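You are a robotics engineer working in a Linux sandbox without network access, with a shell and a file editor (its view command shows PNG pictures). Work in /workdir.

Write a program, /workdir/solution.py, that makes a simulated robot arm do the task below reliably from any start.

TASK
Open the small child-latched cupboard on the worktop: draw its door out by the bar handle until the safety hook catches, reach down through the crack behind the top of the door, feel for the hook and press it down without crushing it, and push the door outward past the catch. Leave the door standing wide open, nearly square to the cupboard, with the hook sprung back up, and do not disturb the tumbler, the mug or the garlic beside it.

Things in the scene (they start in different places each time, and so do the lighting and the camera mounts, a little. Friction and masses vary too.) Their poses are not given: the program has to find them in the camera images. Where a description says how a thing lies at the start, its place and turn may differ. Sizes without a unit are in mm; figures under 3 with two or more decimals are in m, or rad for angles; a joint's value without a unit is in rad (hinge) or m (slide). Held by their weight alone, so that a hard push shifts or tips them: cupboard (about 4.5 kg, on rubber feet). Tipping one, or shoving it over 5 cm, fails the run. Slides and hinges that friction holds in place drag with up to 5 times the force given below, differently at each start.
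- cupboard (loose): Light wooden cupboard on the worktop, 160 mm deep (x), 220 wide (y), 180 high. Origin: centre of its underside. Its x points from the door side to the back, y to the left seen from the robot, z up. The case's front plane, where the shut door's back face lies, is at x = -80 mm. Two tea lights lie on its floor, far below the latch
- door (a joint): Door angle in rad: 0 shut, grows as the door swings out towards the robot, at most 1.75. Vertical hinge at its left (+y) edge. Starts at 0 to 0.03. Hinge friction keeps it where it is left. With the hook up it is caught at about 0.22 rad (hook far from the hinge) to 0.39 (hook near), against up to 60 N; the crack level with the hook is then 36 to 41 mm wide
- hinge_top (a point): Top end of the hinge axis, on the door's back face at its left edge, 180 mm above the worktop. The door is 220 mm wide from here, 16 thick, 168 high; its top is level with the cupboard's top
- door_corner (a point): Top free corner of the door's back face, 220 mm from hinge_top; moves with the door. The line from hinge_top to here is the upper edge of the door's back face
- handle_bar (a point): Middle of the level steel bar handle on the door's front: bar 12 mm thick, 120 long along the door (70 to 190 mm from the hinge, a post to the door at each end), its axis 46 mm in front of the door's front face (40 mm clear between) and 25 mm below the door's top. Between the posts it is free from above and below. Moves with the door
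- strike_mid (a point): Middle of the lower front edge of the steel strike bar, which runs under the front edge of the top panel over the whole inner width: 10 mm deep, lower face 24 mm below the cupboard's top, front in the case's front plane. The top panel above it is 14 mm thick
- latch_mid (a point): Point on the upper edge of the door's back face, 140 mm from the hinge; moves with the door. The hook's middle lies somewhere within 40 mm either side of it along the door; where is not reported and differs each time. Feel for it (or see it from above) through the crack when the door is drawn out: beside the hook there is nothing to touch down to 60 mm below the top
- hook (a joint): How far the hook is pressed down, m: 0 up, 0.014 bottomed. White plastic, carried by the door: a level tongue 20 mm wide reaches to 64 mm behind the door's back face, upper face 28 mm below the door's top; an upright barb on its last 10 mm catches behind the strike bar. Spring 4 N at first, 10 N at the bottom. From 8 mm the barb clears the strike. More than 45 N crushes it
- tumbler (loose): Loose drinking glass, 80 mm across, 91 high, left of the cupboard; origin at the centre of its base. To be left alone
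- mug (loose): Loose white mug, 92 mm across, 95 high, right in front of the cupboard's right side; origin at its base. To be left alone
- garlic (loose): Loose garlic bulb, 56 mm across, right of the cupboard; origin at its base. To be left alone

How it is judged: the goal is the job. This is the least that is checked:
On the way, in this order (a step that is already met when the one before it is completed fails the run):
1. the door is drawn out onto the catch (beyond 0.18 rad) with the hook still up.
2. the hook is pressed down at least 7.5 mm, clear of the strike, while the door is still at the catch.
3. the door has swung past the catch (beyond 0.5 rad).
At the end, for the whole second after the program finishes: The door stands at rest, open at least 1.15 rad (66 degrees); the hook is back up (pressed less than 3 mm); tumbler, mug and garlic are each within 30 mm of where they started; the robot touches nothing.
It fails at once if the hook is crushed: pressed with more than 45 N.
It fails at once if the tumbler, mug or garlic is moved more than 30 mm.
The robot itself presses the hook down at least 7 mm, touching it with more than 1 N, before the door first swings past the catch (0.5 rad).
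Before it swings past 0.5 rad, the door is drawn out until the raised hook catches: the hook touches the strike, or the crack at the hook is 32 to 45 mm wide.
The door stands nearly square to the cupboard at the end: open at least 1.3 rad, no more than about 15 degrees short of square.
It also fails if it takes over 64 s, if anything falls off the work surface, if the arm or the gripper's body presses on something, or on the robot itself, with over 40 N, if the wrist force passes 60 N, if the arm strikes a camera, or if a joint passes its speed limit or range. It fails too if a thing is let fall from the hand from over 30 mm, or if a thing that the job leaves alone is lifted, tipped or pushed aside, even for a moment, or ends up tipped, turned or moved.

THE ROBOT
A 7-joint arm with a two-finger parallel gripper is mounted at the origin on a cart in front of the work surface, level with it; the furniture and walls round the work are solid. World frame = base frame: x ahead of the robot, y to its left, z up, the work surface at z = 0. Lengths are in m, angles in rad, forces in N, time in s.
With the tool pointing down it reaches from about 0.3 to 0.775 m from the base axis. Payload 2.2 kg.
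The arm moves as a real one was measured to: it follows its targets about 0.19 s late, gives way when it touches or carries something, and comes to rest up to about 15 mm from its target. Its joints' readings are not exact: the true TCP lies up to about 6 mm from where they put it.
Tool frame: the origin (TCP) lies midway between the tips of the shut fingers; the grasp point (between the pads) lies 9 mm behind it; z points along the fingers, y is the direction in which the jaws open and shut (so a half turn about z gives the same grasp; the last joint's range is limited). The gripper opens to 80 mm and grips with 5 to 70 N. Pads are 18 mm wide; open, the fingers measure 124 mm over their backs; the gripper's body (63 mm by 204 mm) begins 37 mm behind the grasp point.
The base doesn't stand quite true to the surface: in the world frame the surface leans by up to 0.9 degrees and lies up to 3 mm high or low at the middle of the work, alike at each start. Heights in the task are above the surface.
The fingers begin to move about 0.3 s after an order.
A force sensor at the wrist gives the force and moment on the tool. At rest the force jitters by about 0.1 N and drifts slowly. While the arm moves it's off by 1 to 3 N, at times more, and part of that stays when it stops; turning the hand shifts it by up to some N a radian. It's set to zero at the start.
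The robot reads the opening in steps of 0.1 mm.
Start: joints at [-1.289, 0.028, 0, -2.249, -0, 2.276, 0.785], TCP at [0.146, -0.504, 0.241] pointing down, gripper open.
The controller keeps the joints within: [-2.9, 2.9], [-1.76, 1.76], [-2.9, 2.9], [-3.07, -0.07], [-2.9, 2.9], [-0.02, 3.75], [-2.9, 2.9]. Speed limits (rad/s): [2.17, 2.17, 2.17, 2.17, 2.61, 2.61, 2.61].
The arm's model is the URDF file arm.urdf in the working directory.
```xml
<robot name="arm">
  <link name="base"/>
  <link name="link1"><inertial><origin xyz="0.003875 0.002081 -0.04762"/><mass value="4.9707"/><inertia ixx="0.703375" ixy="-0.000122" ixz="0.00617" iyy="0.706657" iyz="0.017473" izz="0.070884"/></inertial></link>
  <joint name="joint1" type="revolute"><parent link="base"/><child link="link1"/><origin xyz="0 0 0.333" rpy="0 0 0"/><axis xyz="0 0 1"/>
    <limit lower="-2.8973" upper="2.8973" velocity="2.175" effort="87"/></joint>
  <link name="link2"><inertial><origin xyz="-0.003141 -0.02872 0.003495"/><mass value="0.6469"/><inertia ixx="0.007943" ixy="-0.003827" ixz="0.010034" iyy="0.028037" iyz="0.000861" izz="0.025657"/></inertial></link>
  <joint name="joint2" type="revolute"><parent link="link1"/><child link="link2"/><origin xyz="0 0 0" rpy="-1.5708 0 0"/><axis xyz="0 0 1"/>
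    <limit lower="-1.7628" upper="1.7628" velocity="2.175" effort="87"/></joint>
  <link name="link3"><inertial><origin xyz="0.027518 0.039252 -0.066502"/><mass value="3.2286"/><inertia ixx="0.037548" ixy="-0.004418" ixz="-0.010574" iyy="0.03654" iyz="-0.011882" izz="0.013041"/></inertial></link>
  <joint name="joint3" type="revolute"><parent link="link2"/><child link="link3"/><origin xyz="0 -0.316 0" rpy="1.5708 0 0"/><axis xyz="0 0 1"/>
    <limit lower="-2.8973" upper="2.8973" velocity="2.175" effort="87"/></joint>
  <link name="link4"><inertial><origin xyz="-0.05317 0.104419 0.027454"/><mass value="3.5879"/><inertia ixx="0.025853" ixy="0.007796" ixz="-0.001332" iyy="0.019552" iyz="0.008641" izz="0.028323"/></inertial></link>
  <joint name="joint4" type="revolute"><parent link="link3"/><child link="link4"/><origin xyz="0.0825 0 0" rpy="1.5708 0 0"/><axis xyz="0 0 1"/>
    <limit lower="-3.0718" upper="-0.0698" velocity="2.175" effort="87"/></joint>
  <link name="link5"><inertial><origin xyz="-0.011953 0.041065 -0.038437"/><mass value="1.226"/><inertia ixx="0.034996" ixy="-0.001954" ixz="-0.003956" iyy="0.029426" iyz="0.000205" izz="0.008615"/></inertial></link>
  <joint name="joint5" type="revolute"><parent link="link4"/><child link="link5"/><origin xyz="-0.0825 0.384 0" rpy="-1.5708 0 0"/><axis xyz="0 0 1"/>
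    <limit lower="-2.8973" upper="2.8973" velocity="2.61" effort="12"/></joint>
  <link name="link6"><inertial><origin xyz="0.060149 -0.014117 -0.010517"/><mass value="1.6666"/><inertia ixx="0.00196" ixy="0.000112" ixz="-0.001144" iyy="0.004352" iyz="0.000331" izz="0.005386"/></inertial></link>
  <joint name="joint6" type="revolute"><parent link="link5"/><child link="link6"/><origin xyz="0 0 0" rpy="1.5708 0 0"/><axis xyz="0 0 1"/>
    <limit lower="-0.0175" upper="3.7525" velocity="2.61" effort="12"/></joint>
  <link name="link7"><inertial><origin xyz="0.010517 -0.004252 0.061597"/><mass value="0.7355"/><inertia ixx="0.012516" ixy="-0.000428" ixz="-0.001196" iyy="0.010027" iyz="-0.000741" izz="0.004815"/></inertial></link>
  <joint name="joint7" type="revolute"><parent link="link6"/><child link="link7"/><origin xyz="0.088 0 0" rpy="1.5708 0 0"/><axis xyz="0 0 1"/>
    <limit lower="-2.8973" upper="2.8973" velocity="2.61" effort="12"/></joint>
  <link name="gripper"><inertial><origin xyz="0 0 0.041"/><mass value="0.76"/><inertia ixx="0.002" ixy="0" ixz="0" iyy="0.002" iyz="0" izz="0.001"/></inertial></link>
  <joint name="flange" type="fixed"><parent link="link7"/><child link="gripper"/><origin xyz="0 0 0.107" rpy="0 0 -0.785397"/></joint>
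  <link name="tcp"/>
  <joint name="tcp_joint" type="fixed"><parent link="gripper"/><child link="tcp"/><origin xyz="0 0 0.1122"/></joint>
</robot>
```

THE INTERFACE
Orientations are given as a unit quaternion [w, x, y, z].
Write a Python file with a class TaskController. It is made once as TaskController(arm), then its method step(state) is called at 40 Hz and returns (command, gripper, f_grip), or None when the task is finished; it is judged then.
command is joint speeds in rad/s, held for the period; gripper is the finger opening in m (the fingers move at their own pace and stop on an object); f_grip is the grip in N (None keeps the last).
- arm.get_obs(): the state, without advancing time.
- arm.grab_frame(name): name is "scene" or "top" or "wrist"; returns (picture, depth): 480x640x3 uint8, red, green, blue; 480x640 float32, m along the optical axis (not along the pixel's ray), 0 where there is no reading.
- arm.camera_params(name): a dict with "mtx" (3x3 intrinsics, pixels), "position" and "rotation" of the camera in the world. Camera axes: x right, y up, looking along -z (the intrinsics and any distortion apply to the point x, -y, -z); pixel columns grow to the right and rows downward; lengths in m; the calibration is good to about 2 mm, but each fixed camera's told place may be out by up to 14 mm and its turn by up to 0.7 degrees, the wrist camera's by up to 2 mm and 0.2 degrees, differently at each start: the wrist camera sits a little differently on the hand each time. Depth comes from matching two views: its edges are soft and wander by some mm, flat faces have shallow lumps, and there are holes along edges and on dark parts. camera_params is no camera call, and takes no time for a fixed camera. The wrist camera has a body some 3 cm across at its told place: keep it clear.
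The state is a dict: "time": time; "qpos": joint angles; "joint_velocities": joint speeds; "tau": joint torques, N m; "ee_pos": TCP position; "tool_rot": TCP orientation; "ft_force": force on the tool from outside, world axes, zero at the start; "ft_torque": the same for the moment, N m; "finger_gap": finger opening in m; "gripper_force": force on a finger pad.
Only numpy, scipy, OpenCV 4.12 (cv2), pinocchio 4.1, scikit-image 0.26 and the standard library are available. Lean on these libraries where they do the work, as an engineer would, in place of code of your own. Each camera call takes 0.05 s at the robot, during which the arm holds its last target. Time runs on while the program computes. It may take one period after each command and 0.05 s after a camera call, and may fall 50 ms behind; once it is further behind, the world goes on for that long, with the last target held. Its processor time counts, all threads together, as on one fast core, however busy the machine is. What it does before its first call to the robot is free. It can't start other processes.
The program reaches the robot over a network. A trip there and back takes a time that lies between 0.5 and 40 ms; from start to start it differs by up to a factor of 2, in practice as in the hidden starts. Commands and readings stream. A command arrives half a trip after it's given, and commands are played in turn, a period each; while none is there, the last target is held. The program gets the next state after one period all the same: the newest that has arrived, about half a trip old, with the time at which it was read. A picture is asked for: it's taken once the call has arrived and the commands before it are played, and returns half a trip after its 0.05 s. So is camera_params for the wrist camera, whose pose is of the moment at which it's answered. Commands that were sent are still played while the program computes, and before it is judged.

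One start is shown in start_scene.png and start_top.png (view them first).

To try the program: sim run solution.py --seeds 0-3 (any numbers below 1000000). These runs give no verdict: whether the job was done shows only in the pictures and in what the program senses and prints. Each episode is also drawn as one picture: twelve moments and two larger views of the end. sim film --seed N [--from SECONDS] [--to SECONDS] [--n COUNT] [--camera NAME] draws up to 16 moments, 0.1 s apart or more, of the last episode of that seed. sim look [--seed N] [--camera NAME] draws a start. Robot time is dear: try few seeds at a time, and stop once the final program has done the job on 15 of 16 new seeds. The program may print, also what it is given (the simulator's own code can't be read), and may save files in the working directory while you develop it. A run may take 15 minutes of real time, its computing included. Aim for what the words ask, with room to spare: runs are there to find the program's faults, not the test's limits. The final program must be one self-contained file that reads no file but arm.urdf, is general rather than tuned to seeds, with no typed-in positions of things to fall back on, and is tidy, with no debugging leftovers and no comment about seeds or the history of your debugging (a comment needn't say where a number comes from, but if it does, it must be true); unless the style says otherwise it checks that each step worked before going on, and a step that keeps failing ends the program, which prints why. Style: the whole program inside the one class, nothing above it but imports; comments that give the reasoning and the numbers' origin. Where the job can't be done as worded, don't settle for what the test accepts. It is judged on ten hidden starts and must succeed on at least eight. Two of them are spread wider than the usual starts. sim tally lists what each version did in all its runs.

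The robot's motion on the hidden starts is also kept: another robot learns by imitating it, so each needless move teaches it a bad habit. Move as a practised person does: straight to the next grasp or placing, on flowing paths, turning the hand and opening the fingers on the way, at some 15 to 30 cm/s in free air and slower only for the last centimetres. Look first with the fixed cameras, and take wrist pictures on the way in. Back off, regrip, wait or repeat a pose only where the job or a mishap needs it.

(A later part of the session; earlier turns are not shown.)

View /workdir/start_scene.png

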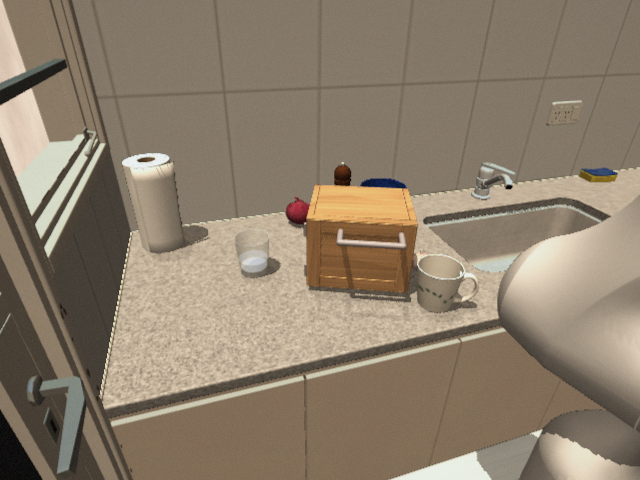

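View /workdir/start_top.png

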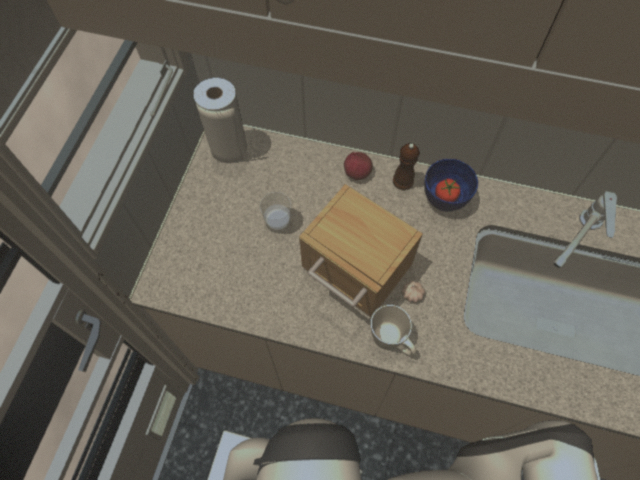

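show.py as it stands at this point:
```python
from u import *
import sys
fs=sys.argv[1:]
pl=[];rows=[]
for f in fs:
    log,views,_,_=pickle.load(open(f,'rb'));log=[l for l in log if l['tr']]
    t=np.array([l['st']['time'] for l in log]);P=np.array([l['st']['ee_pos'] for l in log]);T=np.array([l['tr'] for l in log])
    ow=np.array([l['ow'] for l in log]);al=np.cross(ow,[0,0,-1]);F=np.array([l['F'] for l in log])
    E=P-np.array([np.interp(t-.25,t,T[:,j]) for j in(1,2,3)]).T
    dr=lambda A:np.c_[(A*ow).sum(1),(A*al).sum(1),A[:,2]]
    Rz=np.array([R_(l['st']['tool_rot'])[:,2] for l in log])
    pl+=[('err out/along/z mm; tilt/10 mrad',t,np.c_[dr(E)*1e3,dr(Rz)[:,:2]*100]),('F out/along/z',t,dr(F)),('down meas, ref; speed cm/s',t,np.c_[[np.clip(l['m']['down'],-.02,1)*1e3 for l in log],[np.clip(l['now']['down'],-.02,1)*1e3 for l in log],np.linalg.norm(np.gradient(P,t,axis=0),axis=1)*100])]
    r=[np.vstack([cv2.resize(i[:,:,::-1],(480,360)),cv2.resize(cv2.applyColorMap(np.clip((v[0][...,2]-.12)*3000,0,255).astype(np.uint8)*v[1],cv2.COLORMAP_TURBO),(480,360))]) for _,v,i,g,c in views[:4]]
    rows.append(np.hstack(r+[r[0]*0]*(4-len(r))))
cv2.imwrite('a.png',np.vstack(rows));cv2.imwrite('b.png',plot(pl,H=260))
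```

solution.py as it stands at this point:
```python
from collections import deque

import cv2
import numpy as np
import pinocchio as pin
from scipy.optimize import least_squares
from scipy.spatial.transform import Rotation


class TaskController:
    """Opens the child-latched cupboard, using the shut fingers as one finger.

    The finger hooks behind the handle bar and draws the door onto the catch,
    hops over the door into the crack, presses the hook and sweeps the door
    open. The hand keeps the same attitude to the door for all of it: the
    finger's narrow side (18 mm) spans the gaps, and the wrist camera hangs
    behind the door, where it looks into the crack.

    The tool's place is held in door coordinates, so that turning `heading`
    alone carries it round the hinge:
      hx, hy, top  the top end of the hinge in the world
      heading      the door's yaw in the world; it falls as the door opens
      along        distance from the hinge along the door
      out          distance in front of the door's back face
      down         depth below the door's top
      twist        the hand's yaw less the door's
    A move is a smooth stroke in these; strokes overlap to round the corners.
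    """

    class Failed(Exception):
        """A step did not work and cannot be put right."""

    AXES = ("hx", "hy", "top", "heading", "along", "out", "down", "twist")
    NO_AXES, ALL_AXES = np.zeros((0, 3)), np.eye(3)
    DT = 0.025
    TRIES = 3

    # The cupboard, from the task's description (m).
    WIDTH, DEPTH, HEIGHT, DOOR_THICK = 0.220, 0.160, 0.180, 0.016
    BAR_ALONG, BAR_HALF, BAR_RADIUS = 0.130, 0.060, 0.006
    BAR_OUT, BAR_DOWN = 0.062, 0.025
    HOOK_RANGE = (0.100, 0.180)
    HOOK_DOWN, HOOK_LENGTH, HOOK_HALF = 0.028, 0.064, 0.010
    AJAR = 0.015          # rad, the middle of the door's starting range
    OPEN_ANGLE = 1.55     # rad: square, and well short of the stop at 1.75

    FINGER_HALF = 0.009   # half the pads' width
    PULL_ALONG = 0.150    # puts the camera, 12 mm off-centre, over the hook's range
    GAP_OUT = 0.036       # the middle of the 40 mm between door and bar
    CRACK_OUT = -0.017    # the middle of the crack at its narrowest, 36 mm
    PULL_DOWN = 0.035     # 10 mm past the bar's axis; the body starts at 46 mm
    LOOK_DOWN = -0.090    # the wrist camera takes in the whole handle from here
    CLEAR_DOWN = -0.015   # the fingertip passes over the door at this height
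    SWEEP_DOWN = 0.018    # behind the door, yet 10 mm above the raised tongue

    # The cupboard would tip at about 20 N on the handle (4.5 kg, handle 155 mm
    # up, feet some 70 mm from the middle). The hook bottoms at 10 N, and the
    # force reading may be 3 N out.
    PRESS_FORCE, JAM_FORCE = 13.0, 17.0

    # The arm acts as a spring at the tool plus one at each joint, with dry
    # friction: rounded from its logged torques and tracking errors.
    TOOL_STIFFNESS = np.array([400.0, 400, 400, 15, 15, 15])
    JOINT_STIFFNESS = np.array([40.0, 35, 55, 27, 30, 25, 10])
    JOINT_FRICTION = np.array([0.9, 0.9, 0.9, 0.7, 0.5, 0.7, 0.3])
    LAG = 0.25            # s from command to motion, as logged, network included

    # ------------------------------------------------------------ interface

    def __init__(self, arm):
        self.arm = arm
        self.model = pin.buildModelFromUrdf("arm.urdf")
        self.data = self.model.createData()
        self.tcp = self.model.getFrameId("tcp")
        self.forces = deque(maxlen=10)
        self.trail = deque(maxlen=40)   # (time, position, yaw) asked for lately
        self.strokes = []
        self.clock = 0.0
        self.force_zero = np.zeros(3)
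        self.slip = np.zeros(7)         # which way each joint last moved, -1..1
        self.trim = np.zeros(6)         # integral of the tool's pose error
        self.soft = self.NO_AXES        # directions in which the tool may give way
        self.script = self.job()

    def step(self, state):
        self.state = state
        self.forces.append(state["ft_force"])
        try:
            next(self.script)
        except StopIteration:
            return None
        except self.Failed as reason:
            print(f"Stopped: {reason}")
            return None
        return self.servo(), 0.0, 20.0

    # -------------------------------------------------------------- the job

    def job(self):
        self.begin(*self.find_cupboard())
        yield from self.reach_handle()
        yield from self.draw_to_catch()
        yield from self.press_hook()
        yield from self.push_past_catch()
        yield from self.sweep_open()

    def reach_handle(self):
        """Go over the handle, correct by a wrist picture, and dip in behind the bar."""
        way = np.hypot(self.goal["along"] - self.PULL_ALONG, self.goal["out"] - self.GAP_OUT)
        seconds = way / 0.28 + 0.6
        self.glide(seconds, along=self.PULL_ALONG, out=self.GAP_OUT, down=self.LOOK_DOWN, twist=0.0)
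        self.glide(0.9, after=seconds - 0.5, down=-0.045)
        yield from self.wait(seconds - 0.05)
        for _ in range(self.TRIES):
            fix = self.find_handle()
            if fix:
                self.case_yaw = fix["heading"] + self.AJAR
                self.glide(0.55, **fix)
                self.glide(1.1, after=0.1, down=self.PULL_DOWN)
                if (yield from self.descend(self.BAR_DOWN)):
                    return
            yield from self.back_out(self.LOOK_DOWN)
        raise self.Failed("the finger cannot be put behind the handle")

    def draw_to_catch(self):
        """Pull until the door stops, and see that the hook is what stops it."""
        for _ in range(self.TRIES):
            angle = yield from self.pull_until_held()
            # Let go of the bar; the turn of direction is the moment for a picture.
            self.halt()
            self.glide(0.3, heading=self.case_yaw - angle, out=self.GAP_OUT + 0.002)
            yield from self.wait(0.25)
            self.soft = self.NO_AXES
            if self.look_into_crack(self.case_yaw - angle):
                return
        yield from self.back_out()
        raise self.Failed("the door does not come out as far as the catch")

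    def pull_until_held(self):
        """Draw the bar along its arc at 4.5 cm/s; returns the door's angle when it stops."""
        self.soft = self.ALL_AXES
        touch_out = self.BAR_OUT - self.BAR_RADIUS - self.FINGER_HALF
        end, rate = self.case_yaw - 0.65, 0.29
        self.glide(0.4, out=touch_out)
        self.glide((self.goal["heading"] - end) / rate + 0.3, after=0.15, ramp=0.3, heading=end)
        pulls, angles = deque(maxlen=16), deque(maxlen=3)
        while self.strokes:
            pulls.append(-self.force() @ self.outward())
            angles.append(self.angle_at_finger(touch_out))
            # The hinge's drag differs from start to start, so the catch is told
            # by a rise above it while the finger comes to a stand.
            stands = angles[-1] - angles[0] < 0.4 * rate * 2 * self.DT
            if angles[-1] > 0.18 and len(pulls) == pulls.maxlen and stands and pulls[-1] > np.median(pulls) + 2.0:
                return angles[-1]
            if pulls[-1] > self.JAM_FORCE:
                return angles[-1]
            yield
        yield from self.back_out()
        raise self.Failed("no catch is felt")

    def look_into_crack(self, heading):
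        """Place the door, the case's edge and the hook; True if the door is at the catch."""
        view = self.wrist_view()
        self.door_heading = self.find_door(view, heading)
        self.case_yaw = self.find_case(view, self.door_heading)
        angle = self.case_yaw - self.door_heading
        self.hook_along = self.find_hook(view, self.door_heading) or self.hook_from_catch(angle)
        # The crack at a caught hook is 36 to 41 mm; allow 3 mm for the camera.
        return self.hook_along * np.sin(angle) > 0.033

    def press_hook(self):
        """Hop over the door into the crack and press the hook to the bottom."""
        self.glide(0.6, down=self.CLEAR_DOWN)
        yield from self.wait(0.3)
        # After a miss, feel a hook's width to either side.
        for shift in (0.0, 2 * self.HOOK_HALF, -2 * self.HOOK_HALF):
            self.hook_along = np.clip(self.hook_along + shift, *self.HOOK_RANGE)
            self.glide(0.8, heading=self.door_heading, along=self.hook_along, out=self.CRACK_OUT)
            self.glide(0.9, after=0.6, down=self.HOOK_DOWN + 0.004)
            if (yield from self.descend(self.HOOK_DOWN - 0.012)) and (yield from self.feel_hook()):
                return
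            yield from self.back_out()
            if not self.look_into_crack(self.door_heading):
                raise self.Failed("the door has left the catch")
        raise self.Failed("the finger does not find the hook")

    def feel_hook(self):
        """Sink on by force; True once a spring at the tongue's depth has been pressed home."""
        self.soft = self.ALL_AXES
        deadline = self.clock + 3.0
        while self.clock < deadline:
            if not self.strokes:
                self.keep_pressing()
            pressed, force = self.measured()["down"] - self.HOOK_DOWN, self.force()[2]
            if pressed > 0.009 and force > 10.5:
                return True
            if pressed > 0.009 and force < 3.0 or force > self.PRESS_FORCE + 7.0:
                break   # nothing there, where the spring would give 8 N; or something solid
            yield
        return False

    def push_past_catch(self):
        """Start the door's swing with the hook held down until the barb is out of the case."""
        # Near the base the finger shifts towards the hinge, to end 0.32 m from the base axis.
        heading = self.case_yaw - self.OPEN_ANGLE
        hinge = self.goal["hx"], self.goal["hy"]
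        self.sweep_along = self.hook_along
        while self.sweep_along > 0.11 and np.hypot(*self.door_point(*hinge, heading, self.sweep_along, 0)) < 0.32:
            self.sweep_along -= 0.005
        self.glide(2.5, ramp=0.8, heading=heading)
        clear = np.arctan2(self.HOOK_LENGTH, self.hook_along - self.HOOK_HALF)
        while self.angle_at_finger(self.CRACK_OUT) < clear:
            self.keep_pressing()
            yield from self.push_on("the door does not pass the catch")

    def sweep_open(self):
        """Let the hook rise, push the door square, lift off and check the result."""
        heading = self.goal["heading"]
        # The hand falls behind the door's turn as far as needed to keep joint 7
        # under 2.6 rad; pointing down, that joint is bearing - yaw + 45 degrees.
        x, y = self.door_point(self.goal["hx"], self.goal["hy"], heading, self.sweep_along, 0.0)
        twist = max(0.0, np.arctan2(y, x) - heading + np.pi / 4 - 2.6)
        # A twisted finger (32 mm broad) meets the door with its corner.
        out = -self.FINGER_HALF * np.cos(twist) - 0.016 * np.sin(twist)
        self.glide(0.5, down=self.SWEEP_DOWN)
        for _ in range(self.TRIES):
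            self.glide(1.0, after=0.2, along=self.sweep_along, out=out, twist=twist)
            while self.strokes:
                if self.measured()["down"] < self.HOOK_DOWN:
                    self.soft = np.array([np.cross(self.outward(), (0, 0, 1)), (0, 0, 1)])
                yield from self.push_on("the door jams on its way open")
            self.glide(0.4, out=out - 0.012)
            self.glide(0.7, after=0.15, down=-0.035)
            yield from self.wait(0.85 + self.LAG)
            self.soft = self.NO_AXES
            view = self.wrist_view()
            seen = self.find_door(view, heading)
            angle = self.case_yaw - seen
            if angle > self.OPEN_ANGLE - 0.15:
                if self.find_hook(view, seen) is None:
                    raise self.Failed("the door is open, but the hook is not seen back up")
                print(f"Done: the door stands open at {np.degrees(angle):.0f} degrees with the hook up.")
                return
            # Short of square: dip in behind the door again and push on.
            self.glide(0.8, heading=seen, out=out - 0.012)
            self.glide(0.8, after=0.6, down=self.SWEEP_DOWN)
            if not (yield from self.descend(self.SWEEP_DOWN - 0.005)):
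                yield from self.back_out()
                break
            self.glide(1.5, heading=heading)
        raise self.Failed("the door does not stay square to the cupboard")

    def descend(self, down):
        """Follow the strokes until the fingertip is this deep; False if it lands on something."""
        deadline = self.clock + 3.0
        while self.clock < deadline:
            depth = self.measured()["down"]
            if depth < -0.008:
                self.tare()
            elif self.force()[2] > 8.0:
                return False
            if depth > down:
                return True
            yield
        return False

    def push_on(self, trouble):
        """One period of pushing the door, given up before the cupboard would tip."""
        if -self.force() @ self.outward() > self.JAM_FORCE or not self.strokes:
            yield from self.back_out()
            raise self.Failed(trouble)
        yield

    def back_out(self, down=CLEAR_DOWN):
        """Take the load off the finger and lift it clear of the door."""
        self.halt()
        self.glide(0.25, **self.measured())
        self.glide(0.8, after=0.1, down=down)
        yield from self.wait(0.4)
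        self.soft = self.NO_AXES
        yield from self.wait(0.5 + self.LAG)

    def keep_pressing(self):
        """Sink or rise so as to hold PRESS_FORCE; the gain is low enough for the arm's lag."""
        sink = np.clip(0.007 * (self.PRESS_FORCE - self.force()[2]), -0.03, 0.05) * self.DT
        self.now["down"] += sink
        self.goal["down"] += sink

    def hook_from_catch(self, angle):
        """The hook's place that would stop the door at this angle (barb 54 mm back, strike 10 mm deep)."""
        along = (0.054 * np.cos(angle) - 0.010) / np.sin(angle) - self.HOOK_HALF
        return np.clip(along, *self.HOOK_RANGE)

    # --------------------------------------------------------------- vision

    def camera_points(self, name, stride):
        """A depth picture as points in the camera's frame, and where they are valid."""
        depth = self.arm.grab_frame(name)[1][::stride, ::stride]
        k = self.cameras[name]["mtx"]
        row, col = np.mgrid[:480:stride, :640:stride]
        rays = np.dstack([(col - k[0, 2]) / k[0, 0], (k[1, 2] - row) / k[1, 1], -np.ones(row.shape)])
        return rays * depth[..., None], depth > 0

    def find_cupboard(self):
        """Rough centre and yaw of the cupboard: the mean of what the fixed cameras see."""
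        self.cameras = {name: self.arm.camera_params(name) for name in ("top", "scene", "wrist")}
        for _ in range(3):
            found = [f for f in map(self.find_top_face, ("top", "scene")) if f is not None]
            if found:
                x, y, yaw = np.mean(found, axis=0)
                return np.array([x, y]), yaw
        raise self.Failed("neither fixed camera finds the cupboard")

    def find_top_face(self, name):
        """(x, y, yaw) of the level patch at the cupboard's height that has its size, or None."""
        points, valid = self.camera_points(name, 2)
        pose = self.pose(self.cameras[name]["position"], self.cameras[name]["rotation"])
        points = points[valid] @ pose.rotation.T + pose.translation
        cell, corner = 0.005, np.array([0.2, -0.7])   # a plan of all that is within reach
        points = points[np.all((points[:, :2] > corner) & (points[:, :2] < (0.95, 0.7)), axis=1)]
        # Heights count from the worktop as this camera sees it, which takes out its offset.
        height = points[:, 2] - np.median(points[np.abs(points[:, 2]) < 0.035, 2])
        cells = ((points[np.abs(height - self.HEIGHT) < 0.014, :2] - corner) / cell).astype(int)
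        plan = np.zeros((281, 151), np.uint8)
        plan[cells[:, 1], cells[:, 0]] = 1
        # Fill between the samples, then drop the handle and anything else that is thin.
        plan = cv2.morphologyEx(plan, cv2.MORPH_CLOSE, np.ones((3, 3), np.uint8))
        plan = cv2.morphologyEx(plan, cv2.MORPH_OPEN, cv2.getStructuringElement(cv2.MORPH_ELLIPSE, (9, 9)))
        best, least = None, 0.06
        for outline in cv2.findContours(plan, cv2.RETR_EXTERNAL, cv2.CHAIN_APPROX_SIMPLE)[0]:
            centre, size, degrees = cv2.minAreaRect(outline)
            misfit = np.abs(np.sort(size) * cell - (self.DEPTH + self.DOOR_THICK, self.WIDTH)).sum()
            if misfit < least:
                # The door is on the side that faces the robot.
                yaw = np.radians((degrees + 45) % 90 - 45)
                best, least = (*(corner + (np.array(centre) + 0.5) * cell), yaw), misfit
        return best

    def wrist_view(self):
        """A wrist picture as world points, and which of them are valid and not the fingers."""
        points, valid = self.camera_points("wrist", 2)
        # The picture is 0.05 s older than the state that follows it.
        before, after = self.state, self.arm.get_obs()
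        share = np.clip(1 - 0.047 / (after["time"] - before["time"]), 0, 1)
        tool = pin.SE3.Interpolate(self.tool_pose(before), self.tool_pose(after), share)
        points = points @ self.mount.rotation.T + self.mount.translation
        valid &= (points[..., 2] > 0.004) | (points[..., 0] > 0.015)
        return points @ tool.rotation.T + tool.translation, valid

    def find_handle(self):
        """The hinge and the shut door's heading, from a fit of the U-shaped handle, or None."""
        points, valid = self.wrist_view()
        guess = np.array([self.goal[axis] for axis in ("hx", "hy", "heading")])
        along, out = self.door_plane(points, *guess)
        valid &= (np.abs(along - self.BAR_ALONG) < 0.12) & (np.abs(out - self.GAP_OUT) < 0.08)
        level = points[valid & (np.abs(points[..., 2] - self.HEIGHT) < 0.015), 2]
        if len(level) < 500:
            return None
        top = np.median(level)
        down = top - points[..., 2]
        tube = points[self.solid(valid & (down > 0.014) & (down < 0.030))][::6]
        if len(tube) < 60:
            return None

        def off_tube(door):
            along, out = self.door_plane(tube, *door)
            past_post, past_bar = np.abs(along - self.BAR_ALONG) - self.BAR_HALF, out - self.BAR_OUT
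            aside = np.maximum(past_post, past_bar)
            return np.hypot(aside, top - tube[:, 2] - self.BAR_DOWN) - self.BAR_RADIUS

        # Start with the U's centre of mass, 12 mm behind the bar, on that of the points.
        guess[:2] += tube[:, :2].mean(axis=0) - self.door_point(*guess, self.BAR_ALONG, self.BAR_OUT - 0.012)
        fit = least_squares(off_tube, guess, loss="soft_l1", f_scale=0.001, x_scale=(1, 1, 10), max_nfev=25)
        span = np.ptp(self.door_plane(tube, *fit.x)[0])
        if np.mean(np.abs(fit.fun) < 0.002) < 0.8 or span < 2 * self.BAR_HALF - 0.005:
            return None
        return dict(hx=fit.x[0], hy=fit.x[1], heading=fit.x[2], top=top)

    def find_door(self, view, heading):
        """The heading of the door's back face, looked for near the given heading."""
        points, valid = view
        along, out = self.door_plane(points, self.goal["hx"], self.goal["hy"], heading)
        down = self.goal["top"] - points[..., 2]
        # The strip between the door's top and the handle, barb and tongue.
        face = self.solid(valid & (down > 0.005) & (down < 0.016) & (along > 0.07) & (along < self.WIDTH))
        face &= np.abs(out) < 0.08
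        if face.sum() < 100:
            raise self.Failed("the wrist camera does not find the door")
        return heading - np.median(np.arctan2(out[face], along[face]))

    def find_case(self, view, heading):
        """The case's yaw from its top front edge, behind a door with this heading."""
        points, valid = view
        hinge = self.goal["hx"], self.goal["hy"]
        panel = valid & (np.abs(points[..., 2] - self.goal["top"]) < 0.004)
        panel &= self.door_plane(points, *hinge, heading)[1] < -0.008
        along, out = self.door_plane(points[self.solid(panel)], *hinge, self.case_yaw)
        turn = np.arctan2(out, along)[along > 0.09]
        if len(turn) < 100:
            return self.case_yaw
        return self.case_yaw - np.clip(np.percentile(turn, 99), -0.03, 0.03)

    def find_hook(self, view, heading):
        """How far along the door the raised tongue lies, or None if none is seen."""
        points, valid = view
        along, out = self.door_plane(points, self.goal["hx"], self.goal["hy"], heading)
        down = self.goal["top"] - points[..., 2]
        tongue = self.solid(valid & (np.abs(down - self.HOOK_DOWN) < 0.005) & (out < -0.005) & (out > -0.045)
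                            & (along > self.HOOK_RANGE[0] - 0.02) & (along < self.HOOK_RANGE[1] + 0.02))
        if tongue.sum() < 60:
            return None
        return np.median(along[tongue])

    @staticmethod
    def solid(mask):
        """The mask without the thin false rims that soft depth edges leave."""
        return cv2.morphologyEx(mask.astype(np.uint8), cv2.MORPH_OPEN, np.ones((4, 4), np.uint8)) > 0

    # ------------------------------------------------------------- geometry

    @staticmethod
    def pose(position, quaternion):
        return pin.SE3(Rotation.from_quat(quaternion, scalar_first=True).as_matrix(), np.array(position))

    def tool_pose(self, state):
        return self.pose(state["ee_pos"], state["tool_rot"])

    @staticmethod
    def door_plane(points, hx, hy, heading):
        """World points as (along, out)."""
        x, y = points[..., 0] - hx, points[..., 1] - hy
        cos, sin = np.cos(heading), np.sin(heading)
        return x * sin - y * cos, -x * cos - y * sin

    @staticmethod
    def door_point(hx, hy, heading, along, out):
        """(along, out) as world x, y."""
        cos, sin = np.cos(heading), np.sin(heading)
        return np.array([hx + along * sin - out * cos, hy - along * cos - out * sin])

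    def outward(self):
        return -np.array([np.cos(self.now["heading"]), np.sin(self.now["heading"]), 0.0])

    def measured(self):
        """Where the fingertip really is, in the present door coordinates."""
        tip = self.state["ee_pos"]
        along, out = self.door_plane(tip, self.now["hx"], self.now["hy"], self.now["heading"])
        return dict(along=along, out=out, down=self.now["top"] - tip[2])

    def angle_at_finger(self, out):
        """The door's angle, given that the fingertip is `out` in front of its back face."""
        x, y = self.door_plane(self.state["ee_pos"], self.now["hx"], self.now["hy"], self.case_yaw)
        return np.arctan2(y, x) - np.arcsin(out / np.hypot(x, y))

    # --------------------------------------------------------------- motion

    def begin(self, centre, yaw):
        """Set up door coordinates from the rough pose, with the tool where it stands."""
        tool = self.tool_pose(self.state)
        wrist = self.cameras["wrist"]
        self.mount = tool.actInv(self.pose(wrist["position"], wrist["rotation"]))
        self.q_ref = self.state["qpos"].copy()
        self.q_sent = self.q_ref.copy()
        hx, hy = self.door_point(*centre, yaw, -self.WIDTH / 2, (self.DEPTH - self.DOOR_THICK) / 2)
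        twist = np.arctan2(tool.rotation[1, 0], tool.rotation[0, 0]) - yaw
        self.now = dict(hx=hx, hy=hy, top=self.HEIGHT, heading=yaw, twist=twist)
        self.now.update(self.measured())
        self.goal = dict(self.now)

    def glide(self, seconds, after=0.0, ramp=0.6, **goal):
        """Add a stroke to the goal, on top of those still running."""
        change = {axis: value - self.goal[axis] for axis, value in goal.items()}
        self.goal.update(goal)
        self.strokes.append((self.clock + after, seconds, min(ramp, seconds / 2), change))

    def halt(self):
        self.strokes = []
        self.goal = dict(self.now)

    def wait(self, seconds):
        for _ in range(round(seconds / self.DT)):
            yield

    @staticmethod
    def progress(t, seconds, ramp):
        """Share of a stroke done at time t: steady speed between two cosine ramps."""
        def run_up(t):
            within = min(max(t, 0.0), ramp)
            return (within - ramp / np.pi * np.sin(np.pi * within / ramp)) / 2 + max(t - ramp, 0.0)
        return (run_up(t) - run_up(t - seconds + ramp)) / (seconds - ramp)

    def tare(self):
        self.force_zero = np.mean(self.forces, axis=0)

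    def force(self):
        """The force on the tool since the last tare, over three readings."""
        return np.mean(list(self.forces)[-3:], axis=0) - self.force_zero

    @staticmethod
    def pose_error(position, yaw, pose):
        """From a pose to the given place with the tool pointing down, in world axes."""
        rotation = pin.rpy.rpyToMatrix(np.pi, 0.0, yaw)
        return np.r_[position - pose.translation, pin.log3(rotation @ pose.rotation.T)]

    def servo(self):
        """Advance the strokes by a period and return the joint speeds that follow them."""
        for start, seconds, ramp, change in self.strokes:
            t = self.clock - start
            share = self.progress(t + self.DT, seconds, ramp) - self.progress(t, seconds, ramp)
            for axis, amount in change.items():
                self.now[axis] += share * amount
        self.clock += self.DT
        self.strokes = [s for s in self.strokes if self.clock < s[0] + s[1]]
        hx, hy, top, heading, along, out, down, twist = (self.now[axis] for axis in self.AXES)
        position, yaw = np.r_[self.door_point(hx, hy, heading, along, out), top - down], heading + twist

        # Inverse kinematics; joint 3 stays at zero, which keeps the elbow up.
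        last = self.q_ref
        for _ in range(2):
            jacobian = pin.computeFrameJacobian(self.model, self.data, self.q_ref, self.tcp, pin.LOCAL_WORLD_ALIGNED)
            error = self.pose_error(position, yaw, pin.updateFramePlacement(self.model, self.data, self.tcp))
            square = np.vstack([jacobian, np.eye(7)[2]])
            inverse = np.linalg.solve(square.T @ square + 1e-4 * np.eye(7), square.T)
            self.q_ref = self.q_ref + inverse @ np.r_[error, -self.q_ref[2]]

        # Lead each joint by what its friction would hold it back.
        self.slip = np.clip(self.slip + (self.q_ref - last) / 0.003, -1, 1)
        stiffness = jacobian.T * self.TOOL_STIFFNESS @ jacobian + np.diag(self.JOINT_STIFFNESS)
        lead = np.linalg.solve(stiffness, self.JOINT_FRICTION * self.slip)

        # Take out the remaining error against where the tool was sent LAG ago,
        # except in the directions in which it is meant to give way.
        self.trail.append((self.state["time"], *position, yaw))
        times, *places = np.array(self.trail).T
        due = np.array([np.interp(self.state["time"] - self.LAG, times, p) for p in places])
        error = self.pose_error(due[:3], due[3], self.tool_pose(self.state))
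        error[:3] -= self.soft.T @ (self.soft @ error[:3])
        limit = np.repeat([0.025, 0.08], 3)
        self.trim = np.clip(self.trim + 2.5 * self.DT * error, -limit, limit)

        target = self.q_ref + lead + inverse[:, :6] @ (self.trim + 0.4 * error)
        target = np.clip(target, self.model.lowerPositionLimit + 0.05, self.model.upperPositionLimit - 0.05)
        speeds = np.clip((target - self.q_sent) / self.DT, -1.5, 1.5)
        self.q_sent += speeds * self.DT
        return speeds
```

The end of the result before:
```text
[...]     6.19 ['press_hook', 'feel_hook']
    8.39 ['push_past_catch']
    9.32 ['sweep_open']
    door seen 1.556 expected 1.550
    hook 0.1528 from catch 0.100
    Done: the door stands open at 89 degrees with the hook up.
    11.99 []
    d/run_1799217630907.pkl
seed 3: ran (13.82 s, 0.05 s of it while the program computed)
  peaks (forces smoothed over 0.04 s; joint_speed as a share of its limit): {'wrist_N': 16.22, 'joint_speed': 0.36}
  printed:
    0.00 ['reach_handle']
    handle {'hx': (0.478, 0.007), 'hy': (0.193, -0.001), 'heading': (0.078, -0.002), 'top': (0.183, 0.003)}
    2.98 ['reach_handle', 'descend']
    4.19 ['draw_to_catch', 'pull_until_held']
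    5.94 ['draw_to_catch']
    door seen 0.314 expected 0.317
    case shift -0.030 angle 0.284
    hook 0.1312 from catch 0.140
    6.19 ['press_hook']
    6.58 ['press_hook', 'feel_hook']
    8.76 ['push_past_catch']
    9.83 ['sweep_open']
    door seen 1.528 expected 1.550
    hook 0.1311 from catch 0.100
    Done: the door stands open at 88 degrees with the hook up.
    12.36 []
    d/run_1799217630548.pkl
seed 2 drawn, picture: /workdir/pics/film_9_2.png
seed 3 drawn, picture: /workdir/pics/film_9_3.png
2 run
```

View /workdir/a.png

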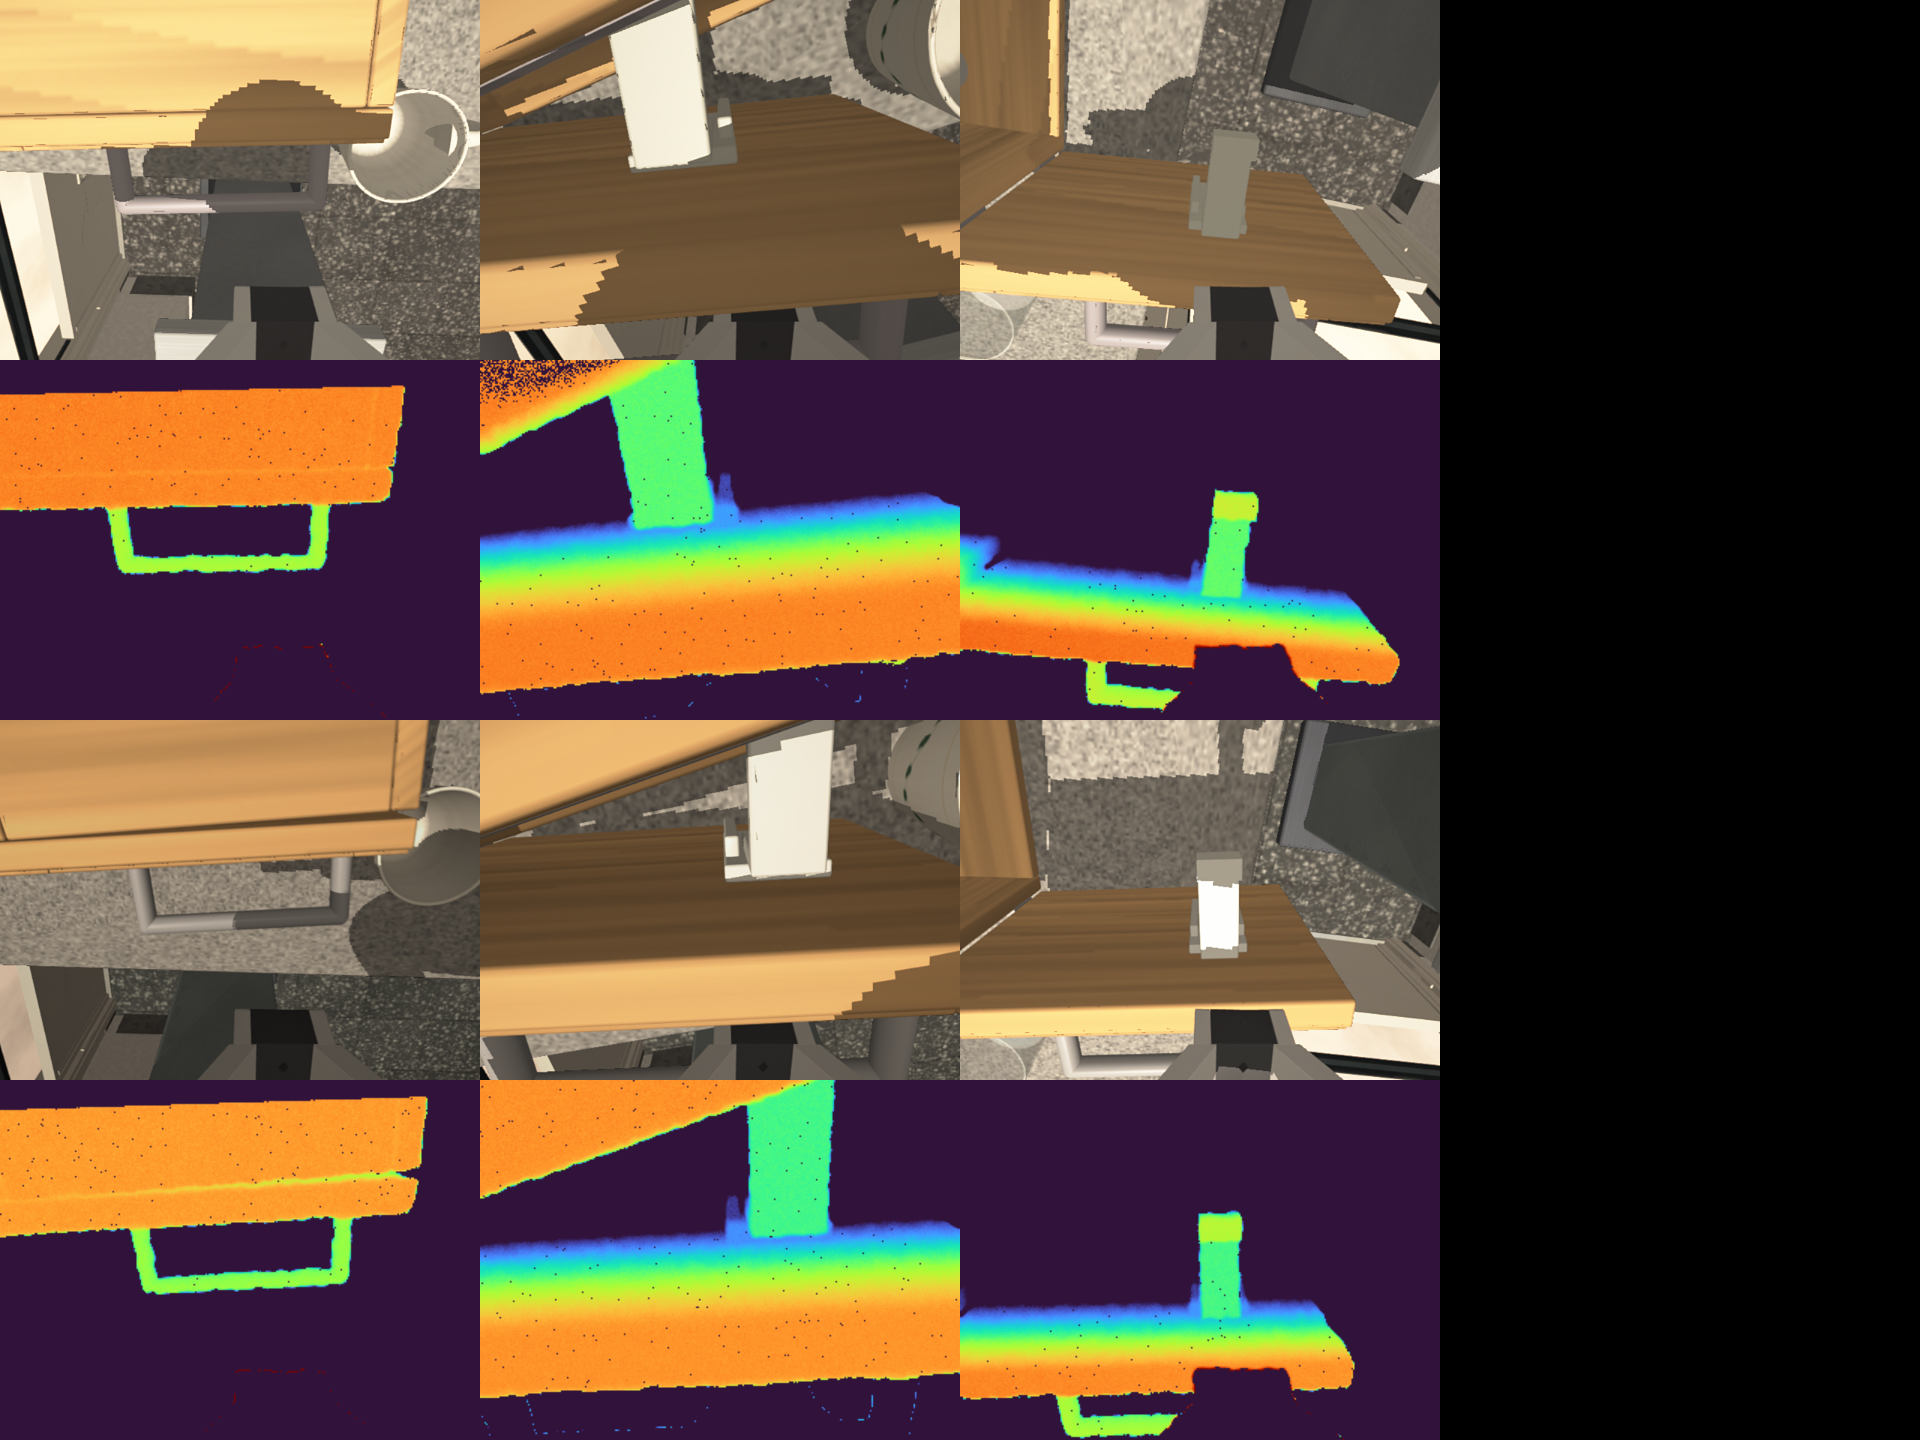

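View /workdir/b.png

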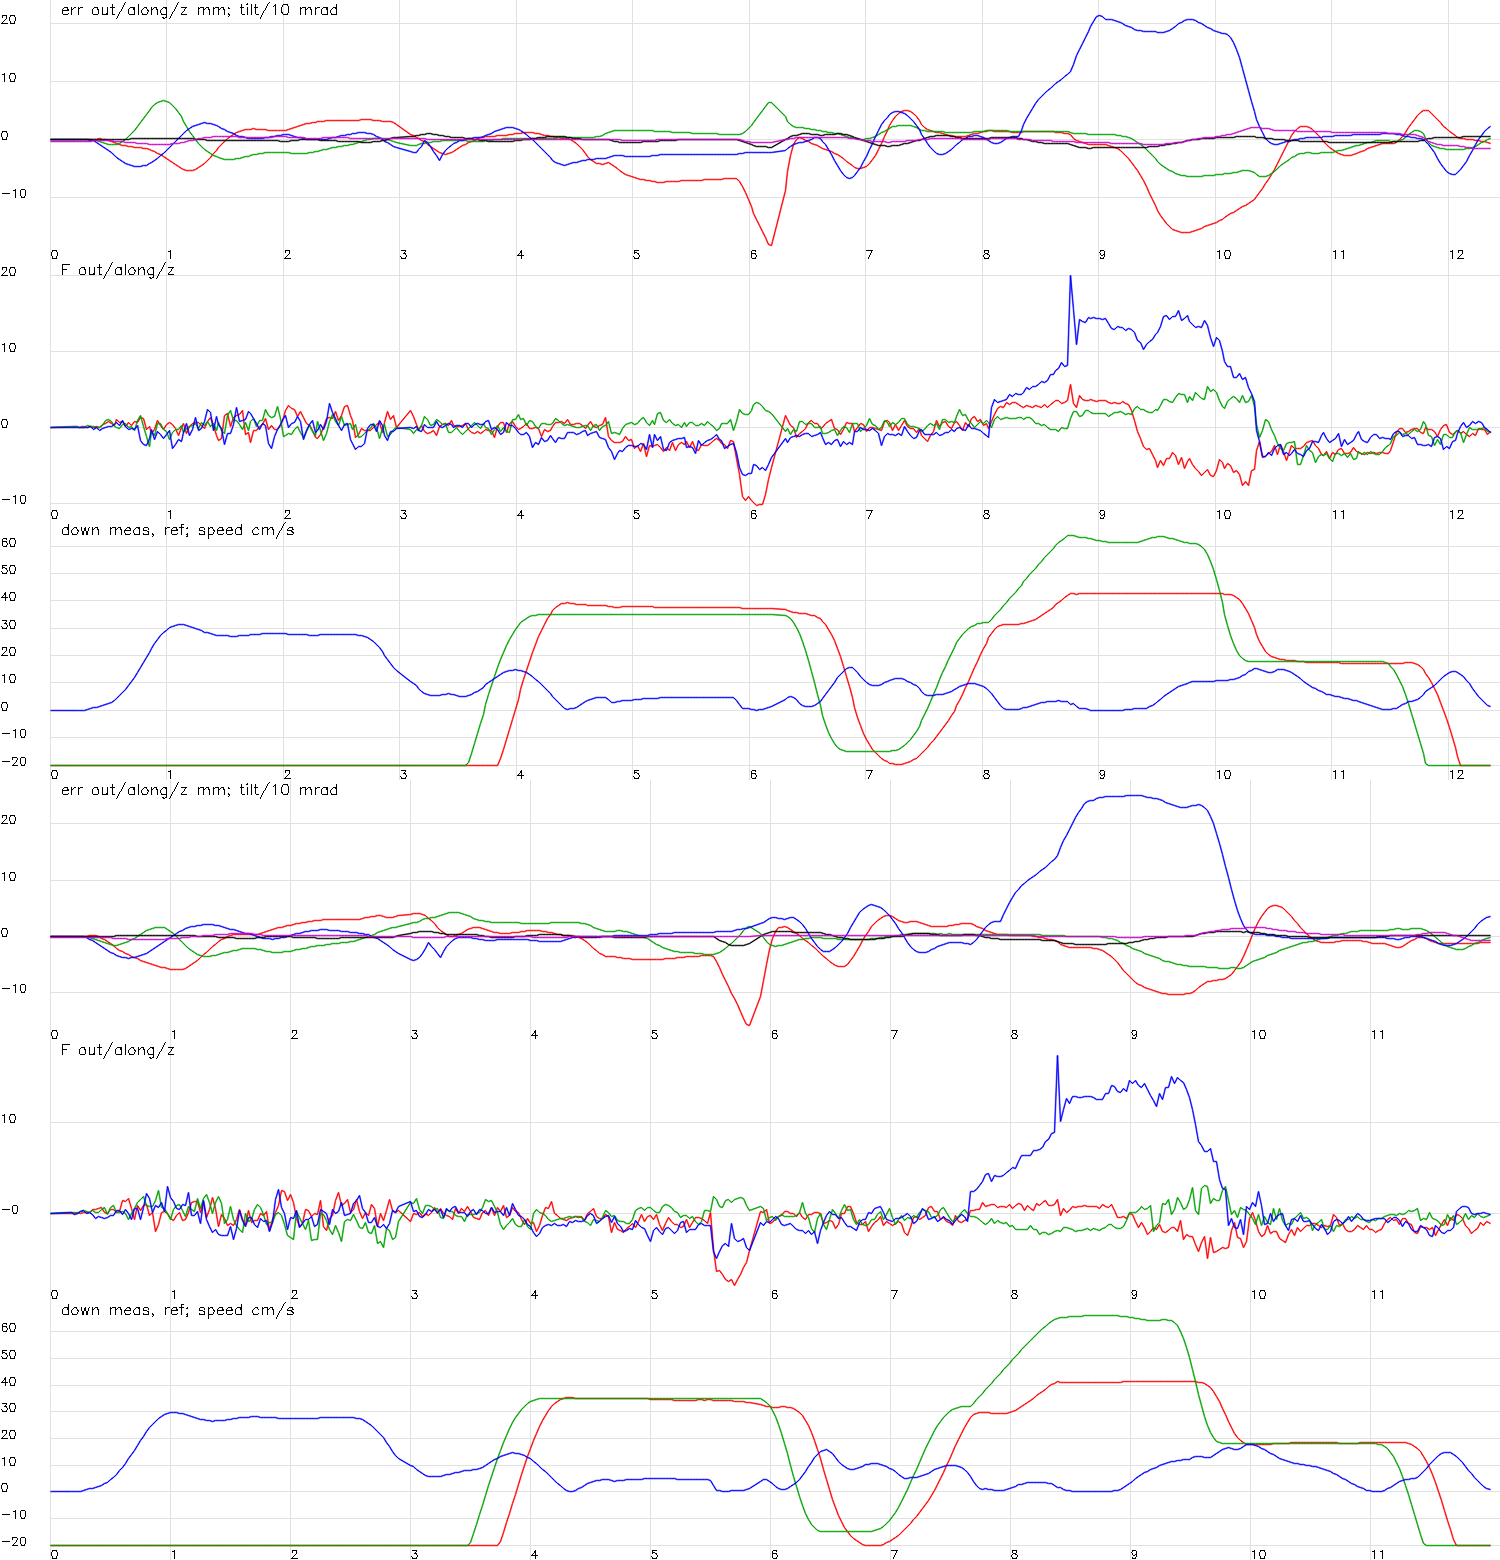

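```bash
cd /workdir; cat > ed.py <<'E'
s=open('solution.py').read()
def rep(a,b):
    global s
    assert s.count(a)==1,a
    s=s.replace(a,b)
def cut(a,b,new):
    global s
    s=s[:s.index(a)]+new+s[s.index(b):]
cut('    def find_case(','    def find_hook(','')
cut('    def look_into_crack(','    def push_past_catch(','''    def look_into_crack(self, heading):
        """Place the door and the hook; True if the door is at the catch."""
        view = self.wrist_view()
        self.door_heading = self.find_door(view, heading)
        angle = self.case_yaw - self.door_heading
        seen = self.find_hook(view, self.door_heading)
        self.hook_seen = seen is not None
        self.hook_along = seen if self.hook_seen else self.hook_from_catch(angle)
        # The crack at a caught hook is 36 to 41 mm; allow 4 mm for the camera and AJAR.
        return self.hook_along * np.sin(angle) > 0.032

    def press_hook(self):
        """Hop over the door into the crack and press the hook to the bottom."""
        # Rise, crossing and descent overlap only where the fingertip is above the door.
        self.glide(0.6, down=self.CLEAR_DOWN)
        yield from self.wait(0.3)
        for shift in (0.0, 2 * self.HOOK_HALF, -2 * self.HOOK_HALF):
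            if not self.hook_seen:   # then feel for it, a hook's width to either side in turn
                self.hook_along = np.clip(self.hook_along + shift, *self.HOOK_RANGE)
            self.glide(0.8, heading=self.door_heading, along=self.hook_along, out=self.CRACK_OUT)
            yield from self.wait(0.6)
            self.glide(0.9, down=self.HOOK_DOWN + 0.002)
            if (yield from self.descend(self.HOOK_DOWN - 0.012)) and (yield from self.feel_hook()):
                return
            yield from self.back_out()
            if not self.look_into_crack(self.door_heading):
                raise self.Failed("the door has left the catch")
        raise self.Failed("the finger does not find the hook")

    def feel_hook(self):
        """Sink on by force; True once a spring at the tongue's depth has been pressed home."""
        self.soft = np.array([[0.0, 0.0, 1.0]])
        deadline = self.clock + 3.0
        sprung = False
        while self.clock < deadline:
            self.keep_pressing()
            pressed, force = self.measured()["down"] - self.HOOK_DOWN, self.force()[2]
            # Within its 14 mm of travel the spring gives 4 to 10 N; deeper than
            # that, any force is the hand's body coming down on the cupboard.
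            sprung = sprung or (0.004 < pressed < 0.012 and force > 3.0)
            if sprung and pressed > 0.009 and force > 10.5:
                return True
            if (pressed > 0.012 and not sprung) or force > self.PRESS_FORCE + 7.0:
                break
            yield
        return False

''')
rep('''        self.glide(seconds, along=self.PULL_ALONG, out=self.GAP_OUT, down=self.LOOK_DOWN, twist=0.0)
''','''        over_handle = dict(along=self.PULL_ALONG, out=self.GAP_OUT, down=self.LOOK_DOWN, twist=0.0)
        self.glide(seconds, **over_handle)
''')
rep("seconds = way / 0.28 + 0.6\n","seconds = way / 0.28 + 0.6   # cruising at 28 cm/s\n")
rep("self.back_out(self.LOOK_DOWN)","self.back_out(**over_handle)")
rep("def back_out(self, down=CLEAR_DOWN):","def back_out(self, down=CLEAR_DOWN, **place):")
rep("self.glide(0.8, after=0.1, down=down)","self.glide(0.8, after=0.1, down=down, **place)")
rep("        self.glide(2.5, ramp=0.8, heading=heading)\n","        self.soft = self.ALL_AXES\n        self.glide(2.3, heading=heading)\n")
open('solution.py','w').write(s)
s=open('tail.py').read()
cut("    def find_case(","    def step(","")
open('tail.py','w').write(s)
E
python3 ed.py
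cat > fault.py <<'E'


_C=TaskController
class TaskController(_C):
    nh=nk=0
    def find_handle(s):
        r=super().find_handle(); s.nh+=1
        return None if s.nh==1 else r
    def find_hook(s,v,h):
        r=super().find_hook(v,h); s.nk+=1
        return r+(.035 if r<.15 else -.028) if s.nk==1 else r
    def pull_until_held(s):
        return (yield from super().pull_until_held())
    def glide(s,sec,**k):
        if sec==2.3:
            super().glide(sec,**{**k,'heading':k['heading']+.3}); s.goal['heading']-=.3; s.cheat=True; return
        if getattr(s,'cheat',0) and 'heading' in k: s.goal['heading']+=.3; s.cheat=False
        super().glide(sec,**k)
E
cat solution.py tail.py fault.py > flt.py; sim run flt.py --seeds 0-0;  python3 show.py $(ls d/run*|tail -1)
```

View /workdir/b.png

```text
seed 0: ran (21.81 s, 0.07 s of it while the program computed)
  peaks (forces smoothed over 0.04 s; joint_speed as a share of its limit): {'wrist_N': 16.7, 'joint_speed': 0.32}
  printed:
    0.00 ['reach_handle']
    handle {'hx': (0.562, 0.001), 'hy': (0.155, -0.001), 'heading': (-0.138, 0.015), 'top': (0.183, 0.003)}
    2.99 ['reach_handle', 'back_out']
    handle {'hx': (0.562, 0.001), 'hy': (0.156, 0.0), 'heading': (-0.136, 0.018), 'top': (0.183, 0.003)}
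    4.23 ['reach_handle', 'descend']
    5.47 ['draw_to_catch', 'pull_until_held', 'pull_until_held']
    6.92 ['draw_to_catch']
    door seen 0.232 expected 0.228
    hook 0.1694 from catch 0.175
    7.17 ['press_hook']
    8.16 ['press_hook', 'descend']
    8.96 ['press_hook', 'feel_hook']
    9.41 ['press_hook', 'back_out']
    door seen 0.226 expected 0.232
    hook 0.1734 from catch 0.180
    10.56 ['press_hook']
    11.24 ['press_hook', 'descend']
    12.04 ['press_hook', 'feel_hook']
    12.79 ['push_past_catch']
    13.74 ['sweep_open']
    door seen 1.255 expected 1.550
    16.19 ['sweep_open', 'descend']
    17.71 ['sweep_open']
    door seen 1.560 expected 1.550
    hook 0.169 from catch 0.100
    Done: the door stands open at 89 degrees with the hook up.
    20.33 []
    d/run_1799217703233.pkl
seed 0 drawn, picture: /workdir/pics/film_10_0.png
1 run
```

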